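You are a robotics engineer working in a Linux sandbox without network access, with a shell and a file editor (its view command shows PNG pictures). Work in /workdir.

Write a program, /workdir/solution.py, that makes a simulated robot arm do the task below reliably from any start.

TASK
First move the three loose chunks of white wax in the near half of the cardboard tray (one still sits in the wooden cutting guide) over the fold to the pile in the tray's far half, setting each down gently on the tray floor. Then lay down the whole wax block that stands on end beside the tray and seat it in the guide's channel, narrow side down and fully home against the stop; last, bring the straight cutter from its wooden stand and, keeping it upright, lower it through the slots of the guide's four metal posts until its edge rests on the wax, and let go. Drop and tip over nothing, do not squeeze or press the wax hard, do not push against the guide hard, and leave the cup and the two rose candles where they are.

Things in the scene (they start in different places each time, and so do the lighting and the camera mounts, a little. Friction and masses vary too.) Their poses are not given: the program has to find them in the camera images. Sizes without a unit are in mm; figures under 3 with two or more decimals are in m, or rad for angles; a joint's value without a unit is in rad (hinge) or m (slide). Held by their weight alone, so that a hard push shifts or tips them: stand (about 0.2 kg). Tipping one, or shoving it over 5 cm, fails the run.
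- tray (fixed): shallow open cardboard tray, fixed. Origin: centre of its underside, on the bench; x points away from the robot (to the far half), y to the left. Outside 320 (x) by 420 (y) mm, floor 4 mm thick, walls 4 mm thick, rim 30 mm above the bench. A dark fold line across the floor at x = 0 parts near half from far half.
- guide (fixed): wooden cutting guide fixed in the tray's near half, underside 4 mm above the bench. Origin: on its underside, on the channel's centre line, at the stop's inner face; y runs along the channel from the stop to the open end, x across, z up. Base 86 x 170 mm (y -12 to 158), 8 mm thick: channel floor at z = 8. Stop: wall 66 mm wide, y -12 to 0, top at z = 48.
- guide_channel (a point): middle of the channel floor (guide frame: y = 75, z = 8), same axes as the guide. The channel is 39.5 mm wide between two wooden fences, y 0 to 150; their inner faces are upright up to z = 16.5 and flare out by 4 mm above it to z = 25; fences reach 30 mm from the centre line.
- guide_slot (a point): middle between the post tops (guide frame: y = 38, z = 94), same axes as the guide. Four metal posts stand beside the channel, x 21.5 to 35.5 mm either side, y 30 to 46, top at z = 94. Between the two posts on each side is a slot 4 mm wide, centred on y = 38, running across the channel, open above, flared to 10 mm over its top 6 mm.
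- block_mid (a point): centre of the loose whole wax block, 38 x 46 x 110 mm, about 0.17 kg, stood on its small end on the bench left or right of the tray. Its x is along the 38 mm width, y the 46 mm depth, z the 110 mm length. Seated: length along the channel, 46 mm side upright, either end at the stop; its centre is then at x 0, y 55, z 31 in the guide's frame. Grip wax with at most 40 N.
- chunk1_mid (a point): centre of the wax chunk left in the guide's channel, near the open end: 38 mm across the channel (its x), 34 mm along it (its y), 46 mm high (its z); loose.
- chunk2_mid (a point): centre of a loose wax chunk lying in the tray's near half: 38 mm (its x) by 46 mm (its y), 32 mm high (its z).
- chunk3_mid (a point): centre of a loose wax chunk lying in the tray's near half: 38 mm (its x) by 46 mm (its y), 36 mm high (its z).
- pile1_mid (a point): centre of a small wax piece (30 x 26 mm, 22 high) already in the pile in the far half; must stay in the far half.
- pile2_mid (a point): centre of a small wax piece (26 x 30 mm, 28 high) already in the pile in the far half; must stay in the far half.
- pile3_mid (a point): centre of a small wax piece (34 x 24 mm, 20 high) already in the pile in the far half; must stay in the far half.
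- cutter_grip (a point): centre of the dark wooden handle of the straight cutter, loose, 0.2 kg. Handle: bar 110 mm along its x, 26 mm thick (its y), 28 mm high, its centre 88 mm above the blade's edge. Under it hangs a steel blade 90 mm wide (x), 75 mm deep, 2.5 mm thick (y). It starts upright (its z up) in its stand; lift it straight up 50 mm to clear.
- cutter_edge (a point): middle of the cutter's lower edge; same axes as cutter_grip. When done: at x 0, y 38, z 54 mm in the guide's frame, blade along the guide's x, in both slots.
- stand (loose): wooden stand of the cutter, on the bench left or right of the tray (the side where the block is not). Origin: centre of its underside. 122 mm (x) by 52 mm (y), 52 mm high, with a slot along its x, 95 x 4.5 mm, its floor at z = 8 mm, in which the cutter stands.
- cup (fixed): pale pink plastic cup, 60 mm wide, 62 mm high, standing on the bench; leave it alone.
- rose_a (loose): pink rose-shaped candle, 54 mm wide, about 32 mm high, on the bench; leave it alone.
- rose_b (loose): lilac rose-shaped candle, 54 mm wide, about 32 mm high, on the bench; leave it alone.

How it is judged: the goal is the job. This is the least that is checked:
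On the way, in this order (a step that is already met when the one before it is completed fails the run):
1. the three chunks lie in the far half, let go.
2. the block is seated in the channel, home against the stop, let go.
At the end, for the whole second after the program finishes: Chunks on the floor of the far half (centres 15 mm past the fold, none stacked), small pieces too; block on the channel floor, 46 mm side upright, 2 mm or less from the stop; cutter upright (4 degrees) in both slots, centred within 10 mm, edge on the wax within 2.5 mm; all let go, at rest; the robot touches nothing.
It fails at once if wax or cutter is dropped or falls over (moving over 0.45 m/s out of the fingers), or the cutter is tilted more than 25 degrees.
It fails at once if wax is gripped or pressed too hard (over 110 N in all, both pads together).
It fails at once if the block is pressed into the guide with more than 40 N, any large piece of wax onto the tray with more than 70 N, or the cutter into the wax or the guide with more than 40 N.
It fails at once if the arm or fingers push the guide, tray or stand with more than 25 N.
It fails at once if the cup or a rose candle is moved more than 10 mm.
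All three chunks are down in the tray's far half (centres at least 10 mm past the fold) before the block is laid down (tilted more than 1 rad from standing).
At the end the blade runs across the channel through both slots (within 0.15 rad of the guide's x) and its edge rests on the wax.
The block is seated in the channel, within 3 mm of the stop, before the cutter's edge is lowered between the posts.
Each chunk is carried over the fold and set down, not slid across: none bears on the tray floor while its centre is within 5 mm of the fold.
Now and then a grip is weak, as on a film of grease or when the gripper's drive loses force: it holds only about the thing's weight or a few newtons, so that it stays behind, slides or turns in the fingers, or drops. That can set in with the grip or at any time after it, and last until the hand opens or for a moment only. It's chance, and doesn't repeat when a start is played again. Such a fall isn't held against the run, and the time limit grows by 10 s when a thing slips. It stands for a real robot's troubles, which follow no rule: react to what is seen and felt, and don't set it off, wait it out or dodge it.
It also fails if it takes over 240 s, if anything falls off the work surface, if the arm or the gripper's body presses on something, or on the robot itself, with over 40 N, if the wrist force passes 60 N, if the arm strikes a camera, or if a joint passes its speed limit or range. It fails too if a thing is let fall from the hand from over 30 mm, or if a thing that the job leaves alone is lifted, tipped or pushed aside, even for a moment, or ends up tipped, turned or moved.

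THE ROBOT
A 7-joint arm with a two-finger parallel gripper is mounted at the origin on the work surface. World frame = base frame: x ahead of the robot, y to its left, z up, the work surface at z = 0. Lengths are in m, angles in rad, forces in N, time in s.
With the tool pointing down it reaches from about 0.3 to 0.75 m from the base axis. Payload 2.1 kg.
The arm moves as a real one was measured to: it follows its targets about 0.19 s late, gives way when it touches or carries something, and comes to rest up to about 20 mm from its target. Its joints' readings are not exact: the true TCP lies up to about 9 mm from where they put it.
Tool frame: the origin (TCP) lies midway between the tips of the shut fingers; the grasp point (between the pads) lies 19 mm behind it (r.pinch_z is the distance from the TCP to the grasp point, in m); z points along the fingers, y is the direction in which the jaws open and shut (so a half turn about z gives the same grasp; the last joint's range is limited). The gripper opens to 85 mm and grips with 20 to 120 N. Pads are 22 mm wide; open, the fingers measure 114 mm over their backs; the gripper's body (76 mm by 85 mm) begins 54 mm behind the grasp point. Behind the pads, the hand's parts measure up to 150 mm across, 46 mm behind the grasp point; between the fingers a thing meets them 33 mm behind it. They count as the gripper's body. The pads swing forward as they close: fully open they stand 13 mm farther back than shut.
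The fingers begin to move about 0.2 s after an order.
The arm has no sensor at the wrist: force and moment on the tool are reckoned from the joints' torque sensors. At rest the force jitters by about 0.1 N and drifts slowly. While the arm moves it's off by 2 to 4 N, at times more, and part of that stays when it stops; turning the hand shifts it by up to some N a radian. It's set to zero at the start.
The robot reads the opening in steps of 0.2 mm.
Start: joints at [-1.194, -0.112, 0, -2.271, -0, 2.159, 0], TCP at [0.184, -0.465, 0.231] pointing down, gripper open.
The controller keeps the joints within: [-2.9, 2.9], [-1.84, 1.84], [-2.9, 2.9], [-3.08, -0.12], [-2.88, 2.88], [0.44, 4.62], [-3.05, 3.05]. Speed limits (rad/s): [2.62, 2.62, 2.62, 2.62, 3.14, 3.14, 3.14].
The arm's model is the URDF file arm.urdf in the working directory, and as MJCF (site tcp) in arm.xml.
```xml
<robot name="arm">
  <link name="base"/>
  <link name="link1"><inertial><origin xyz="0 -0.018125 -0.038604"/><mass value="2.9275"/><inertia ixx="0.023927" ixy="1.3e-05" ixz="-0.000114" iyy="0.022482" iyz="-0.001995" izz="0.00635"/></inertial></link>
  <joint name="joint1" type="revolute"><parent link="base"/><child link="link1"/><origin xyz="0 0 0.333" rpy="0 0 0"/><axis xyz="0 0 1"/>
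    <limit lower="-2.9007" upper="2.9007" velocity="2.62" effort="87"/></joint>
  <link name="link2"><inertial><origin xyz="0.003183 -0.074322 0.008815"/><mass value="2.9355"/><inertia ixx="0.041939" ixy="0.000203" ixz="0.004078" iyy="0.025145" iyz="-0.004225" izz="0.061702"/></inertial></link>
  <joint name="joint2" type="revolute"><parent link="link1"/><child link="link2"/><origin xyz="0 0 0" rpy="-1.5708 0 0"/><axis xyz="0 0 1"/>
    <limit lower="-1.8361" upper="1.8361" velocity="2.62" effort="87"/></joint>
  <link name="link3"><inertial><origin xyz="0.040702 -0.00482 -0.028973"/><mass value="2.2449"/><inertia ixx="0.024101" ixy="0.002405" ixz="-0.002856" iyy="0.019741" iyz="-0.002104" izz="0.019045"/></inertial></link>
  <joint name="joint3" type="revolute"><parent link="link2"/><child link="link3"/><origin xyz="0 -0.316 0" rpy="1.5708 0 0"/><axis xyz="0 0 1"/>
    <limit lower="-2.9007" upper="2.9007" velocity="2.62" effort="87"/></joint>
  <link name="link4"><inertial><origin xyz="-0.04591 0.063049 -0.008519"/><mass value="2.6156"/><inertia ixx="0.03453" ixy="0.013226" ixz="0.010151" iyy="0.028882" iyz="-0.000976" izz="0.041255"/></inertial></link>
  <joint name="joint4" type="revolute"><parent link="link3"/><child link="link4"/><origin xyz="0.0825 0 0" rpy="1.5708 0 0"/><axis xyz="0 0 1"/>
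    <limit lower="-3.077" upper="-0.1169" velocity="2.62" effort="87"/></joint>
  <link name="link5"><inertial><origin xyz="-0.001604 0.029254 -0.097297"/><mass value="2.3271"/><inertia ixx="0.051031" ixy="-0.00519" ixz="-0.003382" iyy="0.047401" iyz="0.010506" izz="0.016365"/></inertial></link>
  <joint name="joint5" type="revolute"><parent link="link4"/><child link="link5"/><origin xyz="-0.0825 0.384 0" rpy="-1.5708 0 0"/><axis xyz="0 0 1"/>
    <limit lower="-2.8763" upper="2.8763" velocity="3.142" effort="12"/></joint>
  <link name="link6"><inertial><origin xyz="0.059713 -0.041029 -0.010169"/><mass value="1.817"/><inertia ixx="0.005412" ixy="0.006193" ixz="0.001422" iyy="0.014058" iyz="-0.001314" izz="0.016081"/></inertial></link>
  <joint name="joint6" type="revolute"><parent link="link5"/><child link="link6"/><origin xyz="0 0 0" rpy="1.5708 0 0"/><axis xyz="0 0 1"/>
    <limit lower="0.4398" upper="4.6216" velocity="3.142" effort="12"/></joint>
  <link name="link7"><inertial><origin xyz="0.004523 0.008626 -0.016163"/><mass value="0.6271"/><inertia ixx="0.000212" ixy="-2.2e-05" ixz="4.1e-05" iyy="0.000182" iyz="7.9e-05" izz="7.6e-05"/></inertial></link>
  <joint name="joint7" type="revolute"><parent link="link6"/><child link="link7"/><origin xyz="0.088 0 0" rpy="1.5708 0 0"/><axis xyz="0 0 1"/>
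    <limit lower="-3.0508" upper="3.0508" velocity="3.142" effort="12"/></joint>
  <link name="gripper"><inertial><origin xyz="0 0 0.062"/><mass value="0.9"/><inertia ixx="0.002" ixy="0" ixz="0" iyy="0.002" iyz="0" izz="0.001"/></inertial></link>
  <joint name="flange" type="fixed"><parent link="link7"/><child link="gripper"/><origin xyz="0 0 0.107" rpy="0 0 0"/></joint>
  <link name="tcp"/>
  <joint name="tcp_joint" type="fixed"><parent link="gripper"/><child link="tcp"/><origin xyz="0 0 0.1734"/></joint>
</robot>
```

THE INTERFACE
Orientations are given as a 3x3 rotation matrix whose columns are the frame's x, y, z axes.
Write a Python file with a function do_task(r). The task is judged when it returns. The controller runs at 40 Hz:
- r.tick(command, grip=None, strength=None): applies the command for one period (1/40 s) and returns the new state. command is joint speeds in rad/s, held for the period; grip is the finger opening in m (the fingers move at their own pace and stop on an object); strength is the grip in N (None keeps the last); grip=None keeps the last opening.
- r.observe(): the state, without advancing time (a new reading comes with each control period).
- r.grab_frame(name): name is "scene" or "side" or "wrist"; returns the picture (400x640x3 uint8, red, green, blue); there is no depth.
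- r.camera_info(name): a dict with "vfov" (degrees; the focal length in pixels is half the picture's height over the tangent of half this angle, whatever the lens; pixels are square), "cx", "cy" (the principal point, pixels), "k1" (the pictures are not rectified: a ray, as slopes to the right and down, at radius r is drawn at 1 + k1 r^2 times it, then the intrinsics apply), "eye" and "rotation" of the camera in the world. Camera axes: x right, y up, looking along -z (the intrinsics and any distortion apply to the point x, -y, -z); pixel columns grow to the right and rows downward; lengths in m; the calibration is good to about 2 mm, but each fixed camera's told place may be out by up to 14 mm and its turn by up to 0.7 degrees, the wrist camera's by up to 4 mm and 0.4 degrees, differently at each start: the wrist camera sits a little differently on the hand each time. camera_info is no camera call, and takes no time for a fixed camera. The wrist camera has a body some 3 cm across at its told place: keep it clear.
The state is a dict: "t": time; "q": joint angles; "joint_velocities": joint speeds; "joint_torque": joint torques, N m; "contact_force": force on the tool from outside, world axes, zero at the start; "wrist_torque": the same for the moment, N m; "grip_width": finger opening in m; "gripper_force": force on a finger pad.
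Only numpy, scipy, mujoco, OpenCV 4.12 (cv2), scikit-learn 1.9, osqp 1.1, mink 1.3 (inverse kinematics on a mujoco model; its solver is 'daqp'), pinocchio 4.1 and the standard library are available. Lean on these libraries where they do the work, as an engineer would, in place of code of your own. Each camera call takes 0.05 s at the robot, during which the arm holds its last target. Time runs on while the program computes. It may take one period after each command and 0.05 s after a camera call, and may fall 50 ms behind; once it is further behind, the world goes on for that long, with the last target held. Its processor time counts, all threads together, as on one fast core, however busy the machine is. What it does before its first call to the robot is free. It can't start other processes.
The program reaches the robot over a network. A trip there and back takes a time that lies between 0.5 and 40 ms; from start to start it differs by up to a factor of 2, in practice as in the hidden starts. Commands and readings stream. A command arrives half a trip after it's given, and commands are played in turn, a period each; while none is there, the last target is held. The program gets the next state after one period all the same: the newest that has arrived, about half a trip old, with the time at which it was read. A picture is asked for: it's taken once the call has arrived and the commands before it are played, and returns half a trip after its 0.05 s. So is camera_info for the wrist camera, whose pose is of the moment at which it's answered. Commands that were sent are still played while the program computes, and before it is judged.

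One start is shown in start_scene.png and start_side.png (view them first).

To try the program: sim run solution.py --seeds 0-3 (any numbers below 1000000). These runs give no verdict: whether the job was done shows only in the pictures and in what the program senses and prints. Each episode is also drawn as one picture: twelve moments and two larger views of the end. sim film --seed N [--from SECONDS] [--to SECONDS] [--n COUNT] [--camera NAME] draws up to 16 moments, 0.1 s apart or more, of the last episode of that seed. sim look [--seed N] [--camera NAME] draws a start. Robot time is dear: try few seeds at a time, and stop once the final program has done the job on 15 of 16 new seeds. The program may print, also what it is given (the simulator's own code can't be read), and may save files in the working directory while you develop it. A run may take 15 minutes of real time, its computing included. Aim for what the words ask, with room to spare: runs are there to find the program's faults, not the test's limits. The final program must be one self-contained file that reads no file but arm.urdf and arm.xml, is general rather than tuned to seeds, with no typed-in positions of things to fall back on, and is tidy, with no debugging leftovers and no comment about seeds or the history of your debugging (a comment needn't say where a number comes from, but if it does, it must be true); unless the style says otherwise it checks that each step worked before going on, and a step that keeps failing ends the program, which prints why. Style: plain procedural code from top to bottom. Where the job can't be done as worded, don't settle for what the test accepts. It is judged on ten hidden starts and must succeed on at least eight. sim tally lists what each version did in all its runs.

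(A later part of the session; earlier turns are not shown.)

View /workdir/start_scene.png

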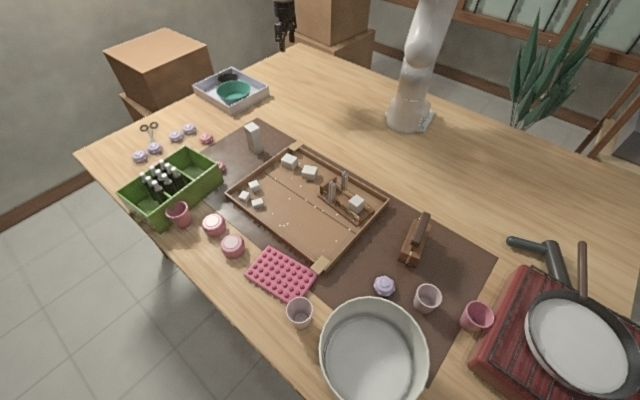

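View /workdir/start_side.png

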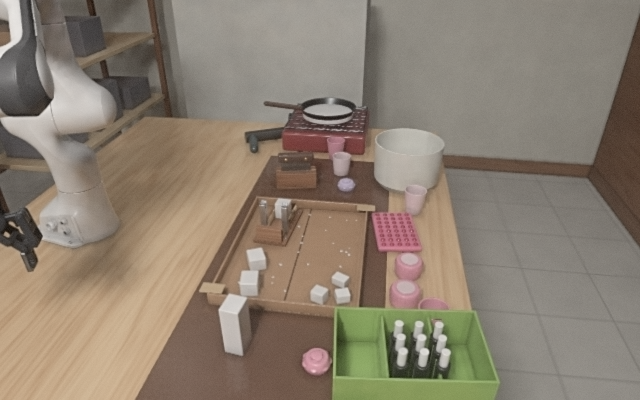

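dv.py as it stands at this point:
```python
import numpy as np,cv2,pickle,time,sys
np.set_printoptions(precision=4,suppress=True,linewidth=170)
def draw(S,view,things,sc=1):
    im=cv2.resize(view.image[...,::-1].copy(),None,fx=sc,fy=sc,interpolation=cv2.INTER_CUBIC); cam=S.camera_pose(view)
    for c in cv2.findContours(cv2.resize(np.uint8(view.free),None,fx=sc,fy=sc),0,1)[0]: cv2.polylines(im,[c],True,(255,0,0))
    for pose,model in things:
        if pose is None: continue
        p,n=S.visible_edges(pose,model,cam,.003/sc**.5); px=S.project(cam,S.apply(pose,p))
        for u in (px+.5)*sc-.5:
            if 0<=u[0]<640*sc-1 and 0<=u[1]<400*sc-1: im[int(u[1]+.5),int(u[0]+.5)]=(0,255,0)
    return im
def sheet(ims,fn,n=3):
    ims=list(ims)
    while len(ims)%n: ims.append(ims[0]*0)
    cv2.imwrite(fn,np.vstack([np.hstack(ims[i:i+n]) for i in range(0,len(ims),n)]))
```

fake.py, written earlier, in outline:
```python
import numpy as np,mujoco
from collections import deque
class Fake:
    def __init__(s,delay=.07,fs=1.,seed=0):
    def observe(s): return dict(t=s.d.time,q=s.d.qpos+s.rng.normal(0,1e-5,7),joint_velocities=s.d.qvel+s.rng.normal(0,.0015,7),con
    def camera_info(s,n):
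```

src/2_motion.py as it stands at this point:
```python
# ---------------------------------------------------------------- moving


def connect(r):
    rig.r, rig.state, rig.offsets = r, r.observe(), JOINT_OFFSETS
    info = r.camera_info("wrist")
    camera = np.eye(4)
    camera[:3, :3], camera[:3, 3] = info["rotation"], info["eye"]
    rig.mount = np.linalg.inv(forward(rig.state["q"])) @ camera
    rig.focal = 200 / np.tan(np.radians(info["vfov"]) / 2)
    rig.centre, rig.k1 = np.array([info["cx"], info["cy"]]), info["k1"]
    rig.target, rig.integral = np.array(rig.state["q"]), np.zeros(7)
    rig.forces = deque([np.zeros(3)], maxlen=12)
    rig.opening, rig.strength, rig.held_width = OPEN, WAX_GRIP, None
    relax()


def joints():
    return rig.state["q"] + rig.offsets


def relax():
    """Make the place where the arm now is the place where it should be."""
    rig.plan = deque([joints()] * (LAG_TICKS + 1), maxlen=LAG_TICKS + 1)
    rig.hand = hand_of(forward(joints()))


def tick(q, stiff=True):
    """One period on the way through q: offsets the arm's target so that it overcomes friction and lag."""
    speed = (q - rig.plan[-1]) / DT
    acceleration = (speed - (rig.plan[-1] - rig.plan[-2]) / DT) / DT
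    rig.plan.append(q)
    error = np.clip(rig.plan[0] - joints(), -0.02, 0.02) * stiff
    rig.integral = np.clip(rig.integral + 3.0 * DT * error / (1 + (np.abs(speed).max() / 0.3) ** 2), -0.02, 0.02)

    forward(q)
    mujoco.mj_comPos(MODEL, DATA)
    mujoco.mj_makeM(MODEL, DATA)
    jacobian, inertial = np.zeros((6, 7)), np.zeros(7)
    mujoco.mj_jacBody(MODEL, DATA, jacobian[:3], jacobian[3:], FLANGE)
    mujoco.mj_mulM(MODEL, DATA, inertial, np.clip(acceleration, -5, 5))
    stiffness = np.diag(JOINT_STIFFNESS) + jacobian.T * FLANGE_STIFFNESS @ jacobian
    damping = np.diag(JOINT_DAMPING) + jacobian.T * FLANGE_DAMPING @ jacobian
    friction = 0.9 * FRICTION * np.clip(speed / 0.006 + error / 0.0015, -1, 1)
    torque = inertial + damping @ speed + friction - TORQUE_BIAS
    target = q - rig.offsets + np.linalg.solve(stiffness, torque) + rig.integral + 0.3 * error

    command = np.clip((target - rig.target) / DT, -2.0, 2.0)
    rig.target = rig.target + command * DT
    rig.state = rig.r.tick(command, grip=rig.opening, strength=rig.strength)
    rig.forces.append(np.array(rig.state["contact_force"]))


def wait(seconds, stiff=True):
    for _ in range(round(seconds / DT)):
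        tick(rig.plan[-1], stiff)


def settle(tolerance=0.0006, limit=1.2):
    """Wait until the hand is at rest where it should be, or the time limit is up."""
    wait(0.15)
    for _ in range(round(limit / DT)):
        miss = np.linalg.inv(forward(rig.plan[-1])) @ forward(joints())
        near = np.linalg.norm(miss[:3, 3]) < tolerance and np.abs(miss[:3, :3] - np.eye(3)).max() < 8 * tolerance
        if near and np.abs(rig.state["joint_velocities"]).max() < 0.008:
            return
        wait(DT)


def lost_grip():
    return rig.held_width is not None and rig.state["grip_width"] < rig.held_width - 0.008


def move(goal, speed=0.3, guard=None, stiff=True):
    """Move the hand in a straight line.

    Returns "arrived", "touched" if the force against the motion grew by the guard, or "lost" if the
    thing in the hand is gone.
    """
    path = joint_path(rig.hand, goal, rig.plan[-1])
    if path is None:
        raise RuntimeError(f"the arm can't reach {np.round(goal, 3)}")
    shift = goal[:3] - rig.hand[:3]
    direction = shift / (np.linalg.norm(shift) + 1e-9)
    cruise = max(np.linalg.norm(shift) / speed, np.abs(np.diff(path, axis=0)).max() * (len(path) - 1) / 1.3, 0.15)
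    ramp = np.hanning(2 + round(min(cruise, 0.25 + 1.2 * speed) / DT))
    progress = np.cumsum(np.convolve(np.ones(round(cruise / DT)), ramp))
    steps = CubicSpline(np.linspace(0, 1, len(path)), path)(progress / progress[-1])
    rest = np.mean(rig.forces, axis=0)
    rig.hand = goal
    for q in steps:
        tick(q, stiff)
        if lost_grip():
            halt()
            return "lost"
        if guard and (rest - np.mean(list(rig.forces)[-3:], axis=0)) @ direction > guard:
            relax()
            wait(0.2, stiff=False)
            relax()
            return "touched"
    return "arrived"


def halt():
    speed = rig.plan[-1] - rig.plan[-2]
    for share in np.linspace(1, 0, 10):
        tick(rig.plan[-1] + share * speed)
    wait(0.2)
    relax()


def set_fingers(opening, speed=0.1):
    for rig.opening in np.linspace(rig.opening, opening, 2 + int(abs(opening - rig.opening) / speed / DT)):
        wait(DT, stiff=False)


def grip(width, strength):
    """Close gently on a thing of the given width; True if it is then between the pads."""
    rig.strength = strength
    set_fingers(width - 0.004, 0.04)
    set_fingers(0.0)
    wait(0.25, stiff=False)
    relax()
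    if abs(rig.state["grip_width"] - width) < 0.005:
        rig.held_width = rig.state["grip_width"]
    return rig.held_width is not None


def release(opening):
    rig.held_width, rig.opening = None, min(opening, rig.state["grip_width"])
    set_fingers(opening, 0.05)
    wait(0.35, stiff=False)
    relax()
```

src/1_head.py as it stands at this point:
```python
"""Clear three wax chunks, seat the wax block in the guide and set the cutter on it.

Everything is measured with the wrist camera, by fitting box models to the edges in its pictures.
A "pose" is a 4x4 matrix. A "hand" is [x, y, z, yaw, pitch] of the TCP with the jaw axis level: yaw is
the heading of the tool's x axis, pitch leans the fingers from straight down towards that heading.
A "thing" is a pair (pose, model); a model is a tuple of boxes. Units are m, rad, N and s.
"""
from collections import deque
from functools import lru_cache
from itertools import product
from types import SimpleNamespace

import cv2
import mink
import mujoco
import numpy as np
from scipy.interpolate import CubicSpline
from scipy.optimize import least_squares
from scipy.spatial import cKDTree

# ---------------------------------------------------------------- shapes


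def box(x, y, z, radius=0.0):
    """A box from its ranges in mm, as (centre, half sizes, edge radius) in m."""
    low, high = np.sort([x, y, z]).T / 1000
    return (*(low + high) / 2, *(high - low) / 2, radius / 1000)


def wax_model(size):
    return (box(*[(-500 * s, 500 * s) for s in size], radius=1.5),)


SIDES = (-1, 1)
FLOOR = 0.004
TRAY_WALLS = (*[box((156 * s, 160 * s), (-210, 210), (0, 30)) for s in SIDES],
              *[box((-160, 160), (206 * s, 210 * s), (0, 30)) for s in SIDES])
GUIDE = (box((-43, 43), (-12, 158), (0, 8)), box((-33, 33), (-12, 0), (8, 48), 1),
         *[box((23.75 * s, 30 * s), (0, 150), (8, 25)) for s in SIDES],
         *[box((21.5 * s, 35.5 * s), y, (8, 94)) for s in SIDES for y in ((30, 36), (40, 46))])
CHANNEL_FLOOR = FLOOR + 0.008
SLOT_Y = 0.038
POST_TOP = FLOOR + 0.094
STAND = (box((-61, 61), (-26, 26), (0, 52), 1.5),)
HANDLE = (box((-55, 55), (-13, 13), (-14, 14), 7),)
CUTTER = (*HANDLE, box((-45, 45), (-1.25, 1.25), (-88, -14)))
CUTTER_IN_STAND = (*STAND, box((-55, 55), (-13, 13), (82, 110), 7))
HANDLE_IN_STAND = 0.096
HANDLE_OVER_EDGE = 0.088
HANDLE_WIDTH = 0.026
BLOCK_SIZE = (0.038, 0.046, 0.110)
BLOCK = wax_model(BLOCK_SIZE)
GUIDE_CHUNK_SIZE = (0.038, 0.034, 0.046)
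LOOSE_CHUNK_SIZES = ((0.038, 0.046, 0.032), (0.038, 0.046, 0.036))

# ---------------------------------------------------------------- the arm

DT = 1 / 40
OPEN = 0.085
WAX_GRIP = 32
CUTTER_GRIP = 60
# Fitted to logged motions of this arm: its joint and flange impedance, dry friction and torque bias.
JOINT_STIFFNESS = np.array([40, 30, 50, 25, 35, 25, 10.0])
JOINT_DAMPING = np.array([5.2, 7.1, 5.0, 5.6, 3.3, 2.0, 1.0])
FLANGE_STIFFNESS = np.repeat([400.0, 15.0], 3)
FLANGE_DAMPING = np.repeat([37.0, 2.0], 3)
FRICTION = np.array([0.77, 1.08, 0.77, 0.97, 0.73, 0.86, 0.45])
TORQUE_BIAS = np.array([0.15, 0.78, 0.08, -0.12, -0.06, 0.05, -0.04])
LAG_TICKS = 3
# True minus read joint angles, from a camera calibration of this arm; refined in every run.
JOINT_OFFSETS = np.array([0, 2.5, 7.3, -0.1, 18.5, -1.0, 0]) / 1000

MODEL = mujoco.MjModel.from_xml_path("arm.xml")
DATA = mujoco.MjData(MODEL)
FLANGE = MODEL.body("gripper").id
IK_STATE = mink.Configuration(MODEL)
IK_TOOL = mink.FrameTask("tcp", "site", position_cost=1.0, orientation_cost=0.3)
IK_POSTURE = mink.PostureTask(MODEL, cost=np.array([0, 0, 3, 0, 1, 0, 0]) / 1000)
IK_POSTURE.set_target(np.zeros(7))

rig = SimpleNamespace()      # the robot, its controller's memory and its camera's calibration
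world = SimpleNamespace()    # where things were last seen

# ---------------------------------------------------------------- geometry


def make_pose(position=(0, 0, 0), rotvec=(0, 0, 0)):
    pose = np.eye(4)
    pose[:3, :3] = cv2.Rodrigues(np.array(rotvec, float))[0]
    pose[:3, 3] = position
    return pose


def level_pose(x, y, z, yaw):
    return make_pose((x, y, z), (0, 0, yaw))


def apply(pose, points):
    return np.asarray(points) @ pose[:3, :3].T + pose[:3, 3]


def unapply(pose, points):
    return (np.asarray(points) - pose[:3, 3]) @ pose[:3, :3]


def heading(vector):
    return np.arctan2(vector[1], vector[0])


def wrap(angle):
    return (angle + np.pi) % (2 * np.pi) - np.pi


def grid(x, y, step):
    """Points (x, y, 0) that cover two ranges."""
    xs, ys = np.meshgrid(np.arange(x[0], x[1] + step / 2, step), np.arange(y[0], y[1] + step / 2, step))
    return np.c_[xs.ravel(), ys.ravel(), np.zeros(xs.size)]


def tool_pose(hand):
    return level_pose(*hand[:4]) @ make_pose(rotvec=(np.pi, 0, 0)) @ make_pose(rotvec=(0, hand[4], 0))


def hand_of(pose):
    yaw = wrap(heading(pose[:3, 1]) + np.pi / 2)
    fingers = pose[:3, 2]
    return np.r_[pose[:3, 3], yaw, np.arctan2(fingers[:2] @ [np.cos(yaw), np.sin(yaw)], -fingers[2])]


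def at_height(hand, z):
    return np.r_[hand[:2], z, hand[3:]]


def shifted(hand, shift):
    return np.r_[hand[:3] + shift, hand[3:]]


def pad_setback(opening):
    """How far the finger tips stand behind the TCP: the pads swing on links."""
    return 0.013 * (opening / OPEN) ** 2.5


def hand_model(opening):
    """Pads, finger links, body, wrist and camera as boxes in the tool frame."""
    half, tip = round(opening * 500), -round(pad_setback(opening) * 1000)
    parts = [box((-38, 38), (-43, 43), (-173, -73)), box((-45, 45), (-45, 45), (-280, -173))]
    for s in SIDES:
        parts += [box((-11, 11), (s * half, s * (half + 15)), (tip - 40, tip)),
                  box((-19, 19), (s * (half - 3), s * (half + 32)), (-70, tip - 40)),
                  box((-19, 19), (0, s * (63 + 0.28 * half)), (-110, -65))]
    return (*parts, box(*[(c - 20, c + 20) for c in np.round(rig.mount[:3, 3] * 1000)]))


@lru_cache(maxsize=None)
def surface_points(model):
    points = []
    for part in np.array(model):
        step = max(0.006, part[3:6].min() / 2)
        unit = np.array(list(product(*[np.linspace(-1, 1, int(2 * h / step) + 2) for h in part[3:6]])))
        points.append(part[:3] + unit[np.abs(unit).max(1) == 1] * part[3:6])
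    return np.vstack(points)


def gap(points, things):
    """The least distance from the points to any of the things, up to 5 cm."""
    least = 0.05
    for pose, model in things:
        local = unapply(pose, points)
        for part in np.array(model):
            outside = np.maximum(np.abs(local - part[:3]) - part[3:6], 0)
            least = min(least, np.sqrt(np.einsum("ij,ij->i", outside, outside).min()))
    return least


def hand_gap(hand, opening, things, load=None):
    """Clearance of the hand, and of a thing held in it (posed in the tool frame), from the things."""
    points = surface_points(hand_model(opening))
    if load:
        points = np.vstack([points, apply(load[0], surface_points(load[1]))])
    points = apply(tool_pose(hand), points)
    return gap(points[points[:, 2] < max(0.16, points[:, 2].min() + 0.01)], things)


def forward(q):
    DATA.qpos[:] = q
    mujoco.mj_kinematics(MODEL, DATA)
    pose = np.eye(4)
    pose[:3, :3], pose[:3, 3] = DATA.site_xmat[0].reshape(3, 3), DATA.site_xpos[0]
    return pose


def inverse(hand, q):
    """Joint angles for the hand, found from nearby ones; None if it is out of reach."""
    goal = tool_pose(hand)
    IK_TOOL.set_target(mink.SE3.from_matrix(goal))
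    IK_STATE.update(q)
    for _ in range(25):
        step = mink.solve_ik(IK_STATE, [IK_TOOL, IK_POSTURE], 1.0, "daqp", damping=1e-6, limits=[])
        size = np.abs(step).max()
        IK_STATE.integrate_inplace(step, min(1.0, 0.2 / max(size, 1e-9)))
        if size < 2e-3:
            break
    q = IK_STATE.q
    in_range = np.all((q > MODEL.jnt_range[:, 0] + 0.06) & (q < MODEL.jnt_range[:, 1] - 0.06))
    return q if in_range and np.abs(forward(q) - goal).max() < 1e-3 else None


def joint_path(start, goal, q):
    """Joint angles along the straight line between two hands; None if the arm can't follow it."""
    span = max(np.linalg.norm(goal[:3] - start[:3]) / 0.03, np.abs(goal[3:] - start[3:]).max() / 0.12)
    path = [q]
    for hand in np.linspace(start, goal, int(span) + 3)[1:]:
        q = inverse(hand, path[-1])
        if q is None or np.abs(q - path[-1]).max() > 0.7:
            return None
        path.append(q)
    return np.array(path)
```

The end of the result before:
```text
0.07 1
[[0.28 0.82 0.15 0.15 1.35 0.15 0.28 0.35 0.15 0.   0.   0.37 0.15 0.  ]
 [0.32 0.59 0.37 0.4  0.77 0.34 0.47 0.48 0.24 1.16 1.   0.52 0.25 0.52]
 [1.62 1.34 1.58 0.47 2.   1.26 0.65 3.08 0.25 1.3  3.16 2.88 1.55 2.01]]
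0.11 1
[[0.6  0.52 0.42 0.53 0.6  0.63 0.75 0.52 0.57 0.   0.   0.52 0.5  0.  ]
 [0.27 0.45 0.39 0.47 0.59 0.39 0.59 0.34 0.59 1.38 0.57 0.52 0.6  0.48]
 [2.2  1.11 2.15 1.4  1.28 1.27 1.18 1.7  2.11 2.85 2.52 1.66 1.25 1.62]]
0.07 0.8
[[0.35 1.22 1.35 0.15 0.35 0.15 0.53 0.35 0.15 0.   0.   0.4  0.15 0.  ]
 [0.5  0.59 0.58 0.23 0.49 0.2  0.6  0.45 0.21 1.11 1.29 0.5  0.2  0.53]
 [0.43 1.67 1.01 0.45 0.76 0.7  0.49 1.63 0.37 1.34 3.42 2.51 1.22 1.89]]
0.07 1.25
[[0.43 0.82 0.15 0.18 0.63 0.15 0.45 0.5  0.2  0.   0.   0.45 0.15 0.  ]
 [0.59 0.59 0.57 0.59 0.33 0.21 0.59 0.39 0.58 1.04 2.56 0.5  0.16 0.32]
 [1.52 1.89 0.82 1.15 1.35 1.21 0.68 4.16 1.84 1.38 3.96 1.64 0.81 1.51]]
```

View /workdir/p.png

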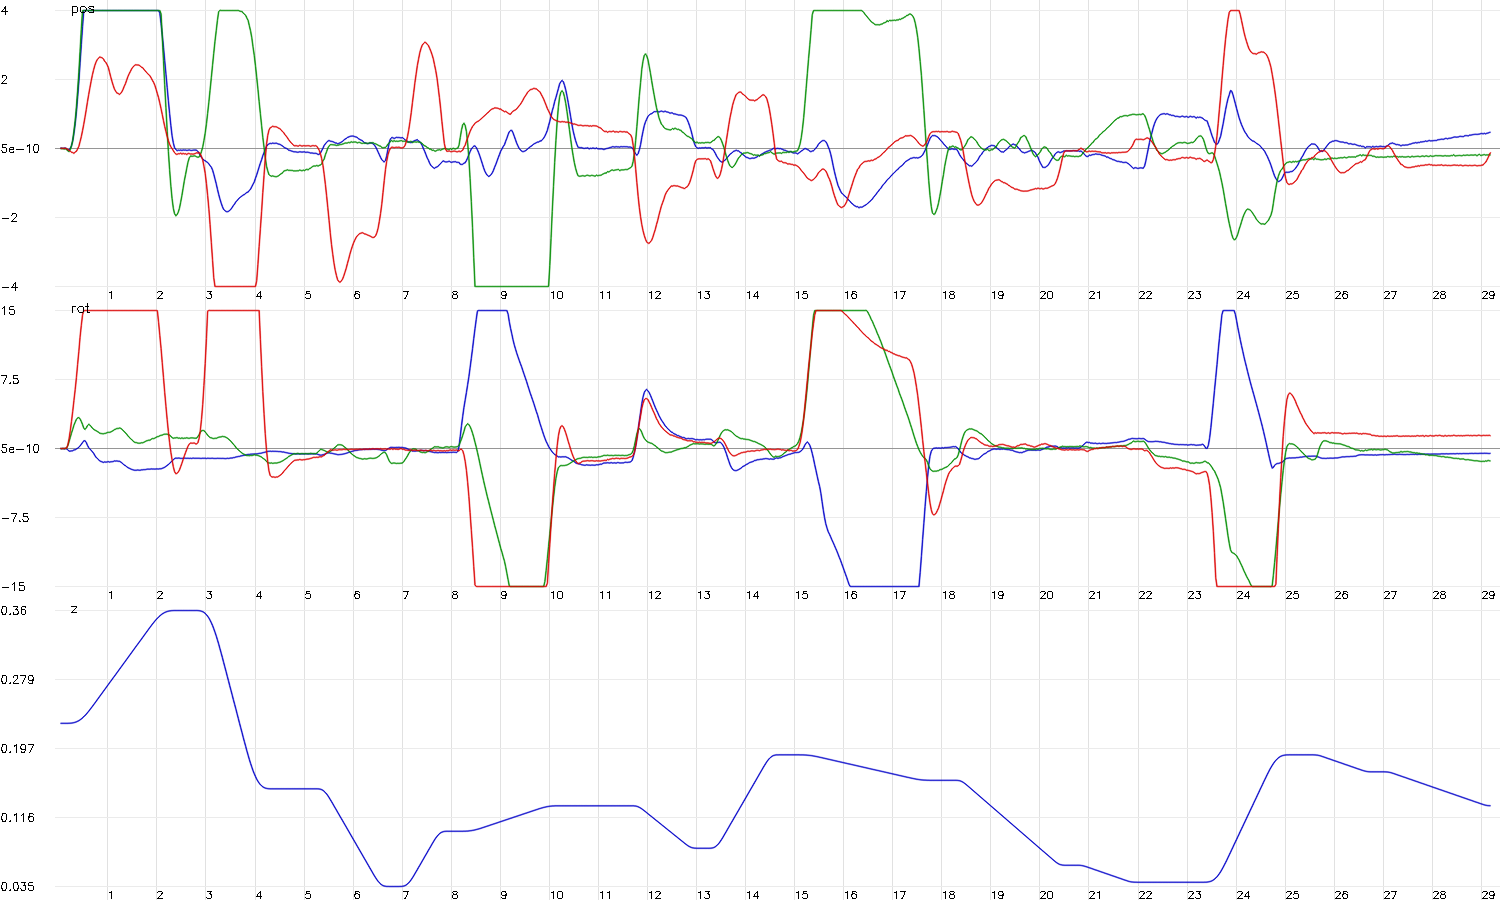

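```bash
cd /workdir; sed -i 's/^LAG_TICKS = 3/LAG_TICKS = 4/' src/1_head.py
python - <<'E'
s=open('src/2_motion.py').read()
s=s.replace("""        if guard and (rest - np.mean(list(rig.forces)[-3:], axis=0)) @ direction > guard:
""","""        push = (rest - np.mean(list(rig.forces)[-3:], axis=0)) @ direction
        behind = (forward(rig.plan[1]) - forward(joints()))[:3, 3] @ direction
        if guard and push > (guard if behind > 0.001 else 2 * guard):
""")
open('src/2_motion.py','w').write(s)
s=open('src/1_head.py').read()
s=s.replace("TRAY_WALLS = (","BENCH = (box((0, 1000), (-800, 800), (-20, 0)),)\nTRAY_WALLS = (")
s=s.replace("OPEN = 0.085\n","OPEN = 0.085\nPINCH = 0.0187           # from the TCP back to the middle of the pads\nHOVER = 0.15             # height at which the empty hand clears everything\nTRIES = 4\nGOOD_FIT = 0.55          # share of a model's edges that must be found in the pictures\n")
open('src/1_head.py','w').write(s)
E
cat > src/4_task.py <<'E'
# ---------------------------------------------------------------- looking around


def say(text):
    print(f"{rig.state['t']:6.1f} s  {text}")


def look():
    settle(0.003)
    wait(0.1, stiff=False)
    return make_view(rig.r.grab_frame("wrist"), np.array(rig.state["q"]), rig.state["grip_width"])


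def travel(goal):
    """Take the empty hand over everything to the goal, or to the hover height above it."""
    if rig.hand[2] < HOVER - 0.005:
        move(at_height(rig.hand, HOVER), 0.2)
    move(at_height(goal, max(goal[2], HOVER)), 0.4)


def look_at(point, distance, yaw=0.0, pitch=0.0):
    hand = np.array([0, 0, 0, yaw, pitch], float)
    travel(shifted(hand, point - apply(tool_pose(hand) @ rig.mount, [0, 0, -distance])))
    return look()


def look_at_tray(x, y, distance, yaw=0.0, pitch=0.0):
    return look_at(apply(world.tray, [x, y, 0]), distance, yaw, pitch)


def sure(name, found):
    pose, quality = found
    if quality < GOOD_FIT:
        raise RuntimeError(f"can't find the {name} (best fit {quality:.2f})")
    return pose


def make_item(name, size, pose):
    return SimpleNamespace(name=name, size=size, model=wax_model(size), pose=pose)


def obstacles(but=None):
    items = [(item.pose, item.model) for item in (*world.chunks, world.block, world.cutter) if item is not but]
    return [(np.eye(4), BENCH), (world.tray, TRAY_WALLS), (world.guide, GUIDE), (world.stand, STAND),
            *world.pile, *items]


def away_from(places, things, distance):
    for pose, _ in things:
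        places = places[np.linalg.norm(places[:, :2] - pose[:2, 3], axis=1) > distance]
    return places


def channel_places():
    return apply(world.guide, grid((-0.003, 0.003), (0.015, 0.15), 0.003)) + [0, 0, CHANNEL_FLOOR - FLOOR]


def survey():
    """Look over the tray and the bench beside it, calibrate the camera and find everything."""
    overview = look_at(np.array([0.57, 0, 0]), 0.55)
    world.tray = sure("tray", find_tray(overview))
    bench = {-1: look_at_tray(-0.07, -0.32, 0.42)}
    right = look_at_tray(-0.04, -0.10, 0.32, yaw=-0.8, pitch=-0.15)
    far = look_at_tray(0.08, -0.04, 0.38)
    left = look_at_tray(-0.05, 0.09, 0.33)
    bench[1] = look_at_tray(-0.07, 0.32, 0.42)
    along = look_at_tray(-0.05, 0.04, 0.36, yaw=1.5, pitch=-0.6)
    views = [overview, right, far, left, along]
    pairs, misfit = calibrate(views)
    say(f"camera calibrated on {pairs} pairs of marks, to {misfit:.2f} mm")

    world.tray = sure("tray", best_fit(views, [world.tray], TRAY_WALLS, spacing=0.012))
    world.guide = sure("guide", find_guide(views))
    guide = [(world.guide, GUIDE)]
    pose = sure("chunk in the guide", find_wax([overview, left, right], GUIDE_CHUNK_SIZE, channel_places(), guide))
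    world.chunks = [make_item("guide chunk", GUIDE_CHUNK_SIZE, pose)]
    world.guide = sure("guide", best_fit(views[1:], [world.guide], GUIDE, [(pose, world.chunks[0].model)]))

    places = apply(world.tray, grid((-0.14, 0), (-0.19, 0.19), 0.003)) + [0, 0, FLOOR]
    for name in ("first loose chunk", "second loose chunk"):
        places = away_from(places, [(pose, None)], 0.035)
        pose = sure(name, find_wax([overview, right, left], LOOSE_CHUNK_SIZES[0], places, guide))
        fits = {size: fit(views, level_pose(*pose[:2, 3], FLOOR + size[2] / 2, heading(pose[:3, 0])), wax_model(size),
                          level_axes(pose), guide) for size in LOOSE_CHUNK_SIZES}
        size = max(fits, key=lambda s: fits[s][1])
        world.chunks.append(make_item(name, size, fits[size][0]))
    world.pile = find_pile([overview, right, far])

    blocks = {side: find_wax([bench[side]], BLOCK_SIZE, bench_places(side, 0.003), ()) for side in SIDES}
    side = max(SIDES, key=lambda s: blocks[s][1])
    world.block = make_item("block", BLOCK_SIZE, sure("block", blocks[side]))
    world.block_home = world.block.pose[:3, 3].copy()
    world.stand = sure("cutter's stand", find_stand([bench[-side], overview], -side))
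    world.cutter = SimpleNamespace(name="cutter", model=CUTTER, pose=world.stand @ make_pose((0, 0, HANDLE_IN_STAND)))


def confirm(item):
    """Look from where the hand is; if the wax lies about where it is believed to, refine its pose."""
    pose, quality = fit([look()], item.pose, item.model, level_axes(item.pose), obstacles(item)[1:], (8, 4, 2))
    if quality > GOOD_FIT + 0.1:
        item.pose = pose
    return quality > GOOD_FIT + 0.1


def find_again(item, near):
    """Search for a piece of wax that is not where it should be, whichever face it lies on."""
    say(f"searching for the {item.name}")
    set_fingers(OPEN, 0.2)
    lyings = [make_pose(rotvec=turn) for turn in ((0, 0, 0), (np.pi / 2, 0, 0), (0, np.pi / 2, 0))]
    others = obstacles(item)
    views = [look_at(np.r_[near[:2] + [0, shift], 0], 0.45) for shift in (-0.06, 0.06)]
    places = grid(near[0] + np.array([-0.18, 0.18]), near[1] + np.array([-0.24, 0.24]), 0.003)
    places[:, 2] = FLOOR * np.all(np.abs(unapply(world.tray, places)[:, :2]) < [0.16, 0.21], axis=1)
    places = away_from(np.vstack([places, channel_places()]), others[4:], 0.02)
    item.pose = sure(item.name, find_wax(views, item.size, places, others[1:], lyings))


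# ---------------------------------------------------------------- picking and placing


def reachable(*hands):
    q, start = rig.plan[-1], rig.hand
    for hand in hands:
        path = joint_path(start, hand, q)
        if path is None:
            return False
        q, start = path[-1], hand
    return True


def choose_grasp(item, grasps):
    """Of grasps (hand, width, merit), the best that has room for the fingers and can be reached."""
    things = obstacles(item)
    rated = [(hand_gap(hand, width + 0.02, things), hand, width, merit) for hand, width, merit in grasps]
    for room, hand, width, _ in sorted(rated, key=lambda g: -min(g[0], 0.006) - g[3] + 0.0006 * abs(g[1][3])):
        if room > 0.002 and reachable(at_height(hand, HOVER), hand):
            return hand, width
    raise RuntimeError(f"no room to grasp the {item.name}")


def take(hand, width, strength):
    """Come down around a thing and grip it; True if it is held."""
    move(at_height(hand, rig.hand[2]), 0.1)
    if move(hand, 0.1, guard=7) != "arrived":
        say("the fingers met something on the way down")
        return False
    settle()
    return grip(width, strength)


def take_wax(item, grasps_of):
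    """Pick a grasp, check the wax from above it and grip; returns its pose in the tool frame, or None."""
    hand, width = choose_grasp(item, grasps_of(item))
    rig.opening = width + 0.02
    travel(hand)
    if not confirm(item):
        return None
    hand, width = min(grasps_of(item), key=lambda grasp: np.abs(tool_pose(grasp[0]) - tool_pose(hand)).sum())[:2]
    if not take(np.r_[hand[:3], rig.hand[3] + wrap(hand[3] - rig.hand[3]), hand[4]], width, WAX_GRIP):
        return None
    held = np.linalg.inv(forward(joints())) @ item.pose
    held[1, 3] = 0
    return held


def carry(goal, load, things, room=0.02, lowest=0.0):
    """Lift the load just clear of everything on the way and bring it over the goal; True if it is still held."""
    count = int(np.linalg.norm(goal[:2] - rig.hand[:2]) / 0.02) + 4
    for z in np.arange(max(rig.hand[2] + 0.025, goal[2] + 0.025, lowest), 0.3, 0.01):
        line = np.linspace(at_height(goal, z), at_height(rig.hand, z), count)
        if all(hand_gap(hand, rig.held_width, things, load) > room for hand in line):
            break
    return move(at_height(rig.hand, z), 0.12) == "arrived" and move(at_height(goal, z), 0.25) == "arrived"


def set_down(goal, speed=0.06):
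    """Lower the load towards the goal until it is felt to bear on something."""
    settle(0.001)
    outcome = move(at_height(goal, min(goal[2] + 0.006, rig.hand[2])), speed, guard=6)
    if outcome == "arrived":
        outcome = move(shifted(goal, [0, 0, -0.009]), 0.015, guard=4, stiff=False)
    return outcome


def let_go(width):
    """Open the fingers a little and rise clear."""
    release(width + 0.016)
    move(at_height(rig.hand, max(HOVER, rig.hand[2] + 0.01)), 0.15)


def height_over(pose, model, level):
    return apply(pose, surface_points(model))[:, 2].min() - level


# ---------------------------------------------------------------- the chunks


def chunk_grasps(chunk):
    grasps = []
    axes = chunk.pose[:3, :3]
    up = np.abs(axes[2]).argmax()
    fingers = -axes[:, up] * np.sign(axes[2, up])
    for jaw, side, depth in product({0, 1, 2} - {up}, SIDES, (0.024, 0.019)):
        tool = make_pose(chunk.pose[:3, 3] + fingers * (depth + pad_setback(chunk.size[jaw]) - chunk.size[up] / 2))
        tool[:3, :3] = np.c_[np.cross(side * axes[:, jaw], fingers), side * axes[:, jaw], fingers]
        grasps.append((hand_of(tool), chunk.size[jaw], 0.4 * depth))
    return grasps


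def spot_by_pile(chunk, held):
    """The hand that sets the held chunk on free floor of the far half, as near the pile as there is room."""
    things = obstacles(chunk)
    pile = np.mean([pose[:3, 3] for pose, _ in world.pile] or [apply(world.tray, [0.08, 0, 0])], axis=0)
    places = away_from(apply(world.tray, grid((0.05, 0.11), (-0.16, 0.16), 0.01)), things[4:], 0.04)
    yaws = sorted(heading(world.tray[:3, 0]) + np.array([-1, 0, 1]) * np.pi / 2, key=lambda a: abs(a - rig.hand[3]))
    for place, yaw in product(places[np.argsort(np.linalg.norm(places - pile, axis=1))], yaws[:2]):
        hand = np.r_[place, yaw, 0]
        hand[2] -= height_over(tool_pose(hand) @ held, chunk.model, FLOOR)
        if hand_gap(hand, rig.held_width + 0.016, things[1:], (held, chunk.model)) > 0.012:
            return hand
    raise RuntimeError(f"no free floor for the {chunk.name} in the far half")


def in_far_half(chunk):
    x, y, _ = unapply(world.tray, chunk.pose[:3, 3])
    return 0.028 < x < 0.15 and abs(y) < 0.2 and abs(height_over(chunk.pose, chunk.model, FLOOR)) < 0.003


def move_chunk(chunk):
    for _ in range(TRIES):
        held = take_wax(chunk, chunk_grasps)
        if held is not None:
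            spot = spot_by_pile(chunk, held)
            if carry(spot, (held, chunk.model), obstacles(chunk)) and set_down(spot) != "lost":
                chunk.pose = tool_pose(at_height(rig.hand, spot[2])) @ held
            else:
                say(f"the {chunk.name} slipped out")
        let_go(rig.held_width or rig.opening)
        if not confirm(chunk):
            find_again(chunk, rig.hand[:3])
        if in_far_half(chunk):
            say(f"the {chunk.name} lies in the far half")
            return
    raise RuntimeError(f"the {chunk.name} is not in the far half after {TRIES} tries")


# ---------------------------------------------------------------- the block

HALF_TURNS = [make_pose(rotvec=turn) for turn in np.pi * np.vstack([np.zeros(3), np.eye(3)])]
SEATED = make_pose((0, BLOCK_SIZE[2] / 2, 0.008 + BLOCK_SIZE[1] / 2), np.array([0, 1, 1]) * np.pi / 2 ** 0.5)


def block_grasps(block):
    """Grasps at 45 degrees over a corner, so that a quarter turn of the block leaves the hand above it."""
    flat = abs(block.pose[2, 0]) > 0.7
    width, depth = BLOCK_SIZE[1::-1] if flat else BLOCK_SIZE[:2]
    fingers = -np.array([0, 1, 1]) / 2 ** 0.5
    tool = make_pose(np.array([0, depth / 2 - 0.005, BLOCK_SIZE[2] / 2 - 0.026]) + PINCH * fingers)
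    tool[:3, :3] = np.c_[np.cross([-1, 0, 0], fingers), [-1, 0, 0], fingers]
    poses = [block.pose @ turn @ level_pose(0, 0, 0, flat * np.pi / 2) @ tool for turn in HALF_TURNS]
    return [(hand_of(pose), width, 0) for pose in poses if pose[2, 2] < -0.4]


def block_in_hand(held):
    """Look at the block between the fingers; its pose in the tool frame now, or None if it is not seen."""
    view = look()
    tool = forward(joints())
    free = np.kron(np.eye(2), held[:3, :3])[[0, 2, 4]]
    pose, quality = fit([view], tool @ held, BLOCK, free, reaches=(6, 3, 2))
    moved = np.abs(apply(pose, surface_points(BLOCK)) - apply(tool @ held, surface_points(BLOCK))).max()
    if quality > GOOD_FIT and moved < 0.004:
        return held
    places = apply(tool, held[:3, 3] + grid((-0.045, 0.075), (-0.045, 0.045), 0.003)[:, [0, 2, 1]])
    turns = [tool @ make_pose(rotvec=(0, angle, 0)) @ held for angle in np.radians(np.arange(-100, 101, 4))]
    for turn in turns:
        turn[:3, 3] = 0
    fits = [fit([view], start, BLOCK, free) for start in search([view], BLOCK, turns, places, 0.008, 6, tile=0.1)]
    pose, quality = max([(pose, quality), *fits], key=lambda entry: entry[1])
    say(f"the block has moved in the fingers (fit {quality:.2f})")
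    return np.linalg.inv(tool) @ pose if quality > GOOD_FIT else None


def hand_for(pose, held):
    """The hand that brings the held thing to the pose, whichever way round suits the grasp."""
    tools = [pose @ turn @ np.linalg.inv(held) for turn in HALF_TURNS]
    return [hand_of(tool) for tool in tools]


def stand_block_up(held):
    """Stand the held block on end where it was found, for a fresh grasp."""
    for _ in range(2):
        length = held[:3, 2] * np.sign(-held[:3, 2] @ (held[:3, 3] + [0, 0, PINCH]))
        hand = np.array([0, 0, 0, heading(world.block_home), np.arctan2(length[0], -length[2])])
        hand = shifted(hand, world.block_home - (tool_pose(hand) @ held)[:3, 3])
        if np.abs(hand - rig.hand)[[0, 1, 4]].max() < 0.03:
            break
        if not carry(hand, (held, BLOCK), obstacles(world.block)):
            return
        seen = block_in_hand(held)
        held = held if seen is None else seen
    if set_down(hand, 0.04) != "lost":
        world.block.pose = tool_pose(at_height(rig.hand, hand[2])) @ held


def seating_hand(held):
    """The hand that holds the block seated, coming from the channel's open end; None if the grasp won't do."""
    things = obstacles(world.block)
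    for turn in HALF_TURNS:
        tool = world.guide @ SEATED @ turn @ np.linalg.inv(held)
        hand = hand_of(tool)
        from_open_end = abs(wrap(hand[3] - heading(world.guide[:3, 1]))) < 0.2 and -0.95 < hand[4] < 0
        if from_open_end and abs(held[1, 0]) > 0.9 and hand_gap(hand, rig.held_width, things) > 0.001:
            return hand
    return None


def lay_in_channel(held):
    """Lower the held block between the posts and slide it home; stands it up again if it has slipped."""
    short = 0.008 * world.guide[:3, 1]
    hand = seating_hand(held)
    if hand is not None and not carry(shifted(hand, short), (held, BLOCK), obstacles(world.block), lowest=0.19):
        return
    for _ in range(3):
        if hand is None:
            break
        seen = block_in_hand(held)
        if seen is None:
            return
        held, hand = seen, seating_hand(seen)
        if hand is None:
            break
        above = at_height(shifted(hand, short), hand[2] + POST_TOP - CHANNEL_FLOOR + 0.012)
        outcome = move(above, 0.08, guard=6)
        if outcome == "arrived":
            settle()
            outcome = set_down(shifted(hand, short), 0.045)
        if outcome == "lost":
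            return
        if rig.hand[2] < hand[2] + 0.005:
            relax()
            move(at_height(shifted(hand, -1.2 * short), rig.hand[2]), 0.012, guard=7, stiff=False)
            world.block.pose = world.guide @ SEATED
            return
        say(f"the block stopped {1000 * (rig.hand[2] - hand[2]):.0f} mm above the channel floor")
        move(at_height(rig.hand, above[2] + 0.04), 0.08)
    stand_block_up(held)


def block_gap():
    """How far the block lies from the stop; None if it does not lie in the channel, narrow side down."""
    pose = np.linalg.inv(world.guide) @ world.block.pose
    if abs(pose[0, 3]) < 0.002 and abs(pose[2, 3] - SEATED[2, 3]) < 0.002 and np.abs(pose[[0, 1], [0, 2]]).min() > 0.998:
        return pose[1, 3] - SEATED[1, 3]
    return None


def seat_block():
    block = world.block
    for _ in range(TRIES):
        held = take_wax(block, block_grasps)
        if held is not None:
            lay_in_channel(held)
        let_go(rig.held_width or rig.opening)
        if not confirm(block):
            find_again(block, rig.hand[:3])
        if block_gap() is not None and block_gap() < 0.0013:
            say(f"the block is seated, {1000 * block_gap():.1f} mm from the stop")
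            return
        say("the block is not seated")
    raise RuntimeError(f"the block is not seated after {TRIES} tries")


# ---------------------------------------------------------------- the cutter


def cutter_hand(pose):
    """The hand that holds the handle's middle, with the wrist turned least."""
    yaw = wrap(2 * heading(pose[:3, 0])) / 2
    return np.r_[pose[:3, 3] - [0, 0, PINCH], yaw, 0]


def look_at_cutter():
    """Refine the cutter's pose from above; True if it is about where it is believed to be."""
    cutter = world.cutter
    hand = cutter_hand(cutter.pose)
    views = [look_at(cutter.pose[:3, 3], 0.25, hand[3], pitch) for pitch in (-0.45, 0)]
    pose, quality = fit(views, cutter.pose, HANDLE, np.eye(6)[[0, 1, 2, 5]], reaches=(8, 4, 2))
    if quality > GOOD_FIT:
        cutter.pose = pose
    return quality > GOOD_FIT


def cutter_drop(held):
    """How far the handle has slid down the fingers, by the picture."""
    view = look()
    start = forward(joints()) @ held
    fits = [fit([view], start @ make_pose((0, 0, -drop)), HANDLE, np.eye(6)[[2]], reaches=(4, 2))
            for drop in np.arange(0, 0.031, 0.006)]
    pose, quality = max(fits, key=lambda entry: entry[1])
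    return start[2, 3] - pose[2, 3], quality


def lower_into_slots(held, goal):
    """Bring the held cutter over the slots and lower it onto the wax; True if it rests there."""
    hand = cutter_hand(goal)
    if not carry(hand, (held, CUTTER), obstacles(world.cutter), room=0.025):
        return False
    for aside in (0, 0.002, -0.002, 0):
        aim = shifted(hand, aside * world.guide[:3, 1])
        move(at_height(aim, rig.hand[2]), 0.05)
        drop, quality = cutter_drop(held)
        say(f"drop {drop:.4f} {quality:.2f}")
        aim[2] += drop * (drop > 0.004)
        above = rig.hand
        settle()
        outcome = move(shifted(aim, [0, 0, 0.030]), 0.03, guard=6)
        if outcome == "arrived":
            outcome = move(shifted(aim, [0, 0, -0.010]), 0.018, guard=5, stiff=False)
        if outcome == "lost":
            return False
        if rig.hand[2] < aim[2] + 0.005:
            return True
        say(f"the cutter stopped {1000 * (rig.hand[2] - aim[2]):.0f} mm above the wax")
        move(above, 0.05)
    raise RuntimeError("the cutter does not go into the slots")


def set_cutter():
    cutter = world.cutter
    goal = world.guide @ make_pose((0, SLOT_Y, 0.008 + BLOCK_SIZE[1] + HANDLE_OVER_EDGE))
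    rig.opening = OPEN
    if not look_at_cutter():
        raise RuntimeError("can't see the cutter in its stand")
    for _ in range(TRIES):
        hand = cutter_hand(cutter.pose)
        rig.opening = HANDLE_WIDTH + 0.026
        move(at_height(hand, cutter.pose[2, 3] + 0.04), 0.2)
        if take(hand, HANDLE_WIDTH, CUTTER_GRIP):
            if lower_into_slots(np.linalg.inv(tool_pose(hand)) @ cutter.pose, goal):
                cutter.pose = goal
            else:
                say("the cutter slipped out")
        release(HANDLE_WIDTH + 0.026)
        move(at_height(rig.hand, max(rig.hand[2], goal[2, 3]) + 0.05), 0.12)
        rig.opening = OPEN
        if not look_at_cutter():
            cutter.pose = goal
            if not look_at_cutter():
                raise RuntimeError("the cutter stands neither in its stand nor in the guide")
        miss = np.abs(unapply(goal, cutter.pose[:3, 3]))
        say(f"{miss}")
        if np.all(miss < [0.007, 0.007, 0.0025]):
            say(f"the cutter rests on the wax, {1000 * miss[0]:.1f} mm off centre")
            return
    raise RuntimeError(f"the cutter is not in the guide after {TRIES} tries")


def do_task(r):
    connect(r)
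    try:
        survey()
        for chunk in world.chunks:
            move_chunk(chunk)
        seat_block()
        set_cutter()
        say("done")
    except RuntimeError as trouble:
        say(f"giving up: {trouble}")
    wait(0.3, stiff=False)
E
cat > src/dev_tail.py <<'E'


import pickle as _pk, os as _os, traceback as _tb
np.set_printoptions(precision=4,suppress=True,linewidth=170)
_L=[];_V=[];_F=[]
_tick,_look,_fit,_move,_do,_mv=tick,look,fit,move,do_task,make_view
def tick(q,stiff=True):
    _tick(q,stiff); s=rig.state
    _L.append(np.r_[s['t'],rig.plan[1],joints(),s['contact_force'],s['wrist_torque'],s['grip_width'],s['gripper_force'],rig.opening,stiff])
def make_view(image,reading,opening):
    v=_mv(image,reading,opening); v.n=len(_V); _V.append((image,reading,opening,rig.state['t'])); return v
def fit(views,pose,model,*a,**k):
    o=_fit(views,pose,model,*a,**k); _F.append(([v.n for v in views],pose,o[0],o[1],model)); return o
def move(goal,speed=.3,guard=None,stiff=True):
    n=len(_L); f0=np.mean(rig.forces,0); o=_move(goal,speed,guard,stiff)
    if guard and (o!='arrived' or not stiff): print('         ',round(rig.state['t'],1),o,'miss',((forward(joints())[:3,3]-goal[:3])*1e3).round(1),'Fpk',np.abs(np.array(_L[n:])[:,15:18]-f0).max(0).round(1))
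    return o
def do_task(r):
    try: _do(r)
    except Exception: print(_tb.format_exc())
    n=len([f for f in _os.listdir('d') if f.startswith('r')]); print('log',n)
    _pk.dump(dict(L=np.array(_L),V=_V,F=_F,rig={k:getattr(rig,k) for k in 'mount offsets focal centre k1'.split()},world=world),open(f'd/r{n}.pkl','wb'))
E
cat > build.sh <<'E'
cat src/[1-4]*.py > solution.py; cat solution.py src/dev_tail.py > dev.py
E
sh build.sh; cat > t3.py <<'E'
from dv import *; import solution as S; from fake import Fake
from types import SimpleNamespace as N
rig,world=S.rig,S.world
S.connect(Fake()); q0=S.joints(); h0=rig.hand
mid=np.array([.5,0,.15,0,0]); qm=S.joint_path(h0,mid,q0)[-1]
for side in (-1,1):
  for yaw in np.radians(np.arange(-90,90,15)):
    b=N(pose=S.level_pose(.49,.325*side,.055,yaw+np.pi/2))
    for hand,w,_ in sorted(S.block_grasps(b),key=lambda g:abs(g[0][3]))[:1]:
        q,st,o=qm,mid,[]
        for h in [S.at_height(hand,.15),hand,S.at_height(hand,.19),np.array([.5,.1,.19,1.45,-.785]),np.array([.5,.1,.04,1.45,-.785])]:
            p=S.joint_path(st,h,q)
            if p is None: o.append(None);break
            o.append(round(np.abs(np.diff(p,axis=0)).max()*(len(p)-1),2)); q,st=p[-1],h
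            if h is hand: qg=q
        print(side,hand.round(3),qg.round(2),*o)
print(q,S.SEATED)
E
python t3.py
```

```text
-1 [ 0.49  -0.32   0.071 -1.571  0.785] [-0.33  0.36 -0.04 -2.24 -1.34  2.41  2.35] 3.48 0.19 0.29 6.93 0.31
-1 [ 0.489 -0.32   0.071 -1.309  0.785] [-0.43  0.31 -0.02 -2.32 -1.67  2.58  2.39] 3.68 0.27 0.41 8.15 0.31
-1 [ 0.488 -0.321  0.071 -1.047  0.785] [-0.54  0.28  0.01 -2.35 -2.08  2.73  2.49] 4.42 0.36 0.6 10.99 0.31
-1 [ 0.487 -0.322  0.071 -0.785  0.785] [-0.67  0.29  0.07 -2.31 -2.58  2.86  2.72] 7.74 0.41 0.91 None
-1 [ 0.486 -0.323  0.071 -0.524  0.785] [-0.67  0.29  0.07 -2.31 -2.58  2.86  2.72] None
-1 [ 0.485 -0.324  0.071 -0.262  0.785] [-0.56  0.28 -0.03 -2.33  2.33  2.81 -2.59] 4.75 0.41 0.75 6.8 0.31
-1 [ 0.485 -0.325  0.071  0.     0.785] [-0.69  0.29  0.01 -2.34  1.88  2.66 -2.43] 3.7 0.31 0.49 4.11 0.31
-1 [ 0.485 -0.326  0.071  0.262  0.785] [-0.79  0.33  0.03 -2.29  1.51  2.5  -2.36] 3.41 0.23 0.34 2.76 0.31
-1 [ 0.486 -0.327  0.071  0.524  0.785] [-0.87  0.4   0.04 -2.18  1.21  2.33 -2.34] 3.38 0.18 0.27 2.24 0.31
-1 [ 0.487 -0.328  0.071  0.785  0.785] [-0.91  0.49  0.05 -2.02  0.97  2.15 -2.36] 3.45 0.16 0.24 2.1 0.31
-1 [ 0.488 -0.329  0.071  1.047  0.785] [-0.91  0.6   0.04 -1.82  0.77  1.96 -2.4 ] 3.65 0.15 0.22 2.35 0.31
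-1 [ 0.489 -0.33   0.071  1.309  0.785] [-0.89  0.72  0.04 -1.6   0.62  1.77 -2.46] 3.81 0.14 0.2 2.64 0.31
1 [ 0.49   0.33   0.071 -1.571  0.785] [ 0.85  0.84 -0.03 -1.36 -0.48  1.58  2.55] 4.04 0.12 0.2 5.79 0.31
1 [ 0.489  0.33   0.071 -1.309  0.785] [ 0.89  0.72 -0.04 -1.6  -0.62  1.77  2.46] 3.81 0.14 0.2 5.71 0.31
1 [ 0.488  0.329  0.071 -1.047  0.785] [ 0.91  0.6  -0.04 -1.82 -0.77  1.96  2.4 ] 3.65 0.15 0.22 5.76 0.31
1 [ 0.487  0.328  0.071 -0.785  0.785] [ 0.91  0.49 -0.05 -2.02 -0.97  2.15  2.36] 3.45 0.16 0.24 5.91 0.31
1 [ 0.486  0.327  0.071 -0.524  0.785] [ 0.87  0.4  -0.04 -2.18 -1.21  2.33  2.34] 3.38 0.18 0.27 6.21 0.31
1 [ 0.485  0.326  0.071 -0.262  0.785] [ 0.79  0.33 -0.03 -2.29 -1.51  2.5   2.36] 3.41 0.23 0.34 6.82 0.31
1 [0.485 0.325 0.071 0.    0.785] [ 0.69  0.29 -0.01 -2.34 -1.88  2.66  2.43] 3.7 0.31 0.49 8.55 0.31
1 [0.485 0.324 0.071 0.262 0.785] [ 0.56  0.28  0.03 -2.33 -2.33  2.81  2.59] 4.75 0.41 0.75 None
1 [0.486 0.323 0.071 0.524 0.785] [ 0.56  0.28  0.03 -2.33 -2.33  2.81  2.59] None
1 [0.487 0.322 0.071 0.785 0.785] [ 0.67  0.29 -0.07 -2.31  2.58  2.86 -2.72] 7.74 0.41 0.91 9.45 0.31
1 [0.488 0.321 0.071 1.047 0.785] [ 0.54  0.28 -0.01 -2.35  2.08  2.73 -2.49] 4.42 0.36 0.6 5.1 0.31
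1 [0.489 0.32  0.071 1.309 0.785] [ 0.43  0.31  0.02 -2.32  1.67  2.58 -2.39] 3.68 0.27 0.41 3.31 0.31
[ 0.5177  0.5754 -0.0352 -1.9374 -0.6468  1.9208 -0.5506] [[-1.    -0.     0.     0.   ]
 [ 0.     0.     1.     0.055]
 [-0.     1.     0.     0.031]
 [ 0.     0.     0.     1.   ]]
```

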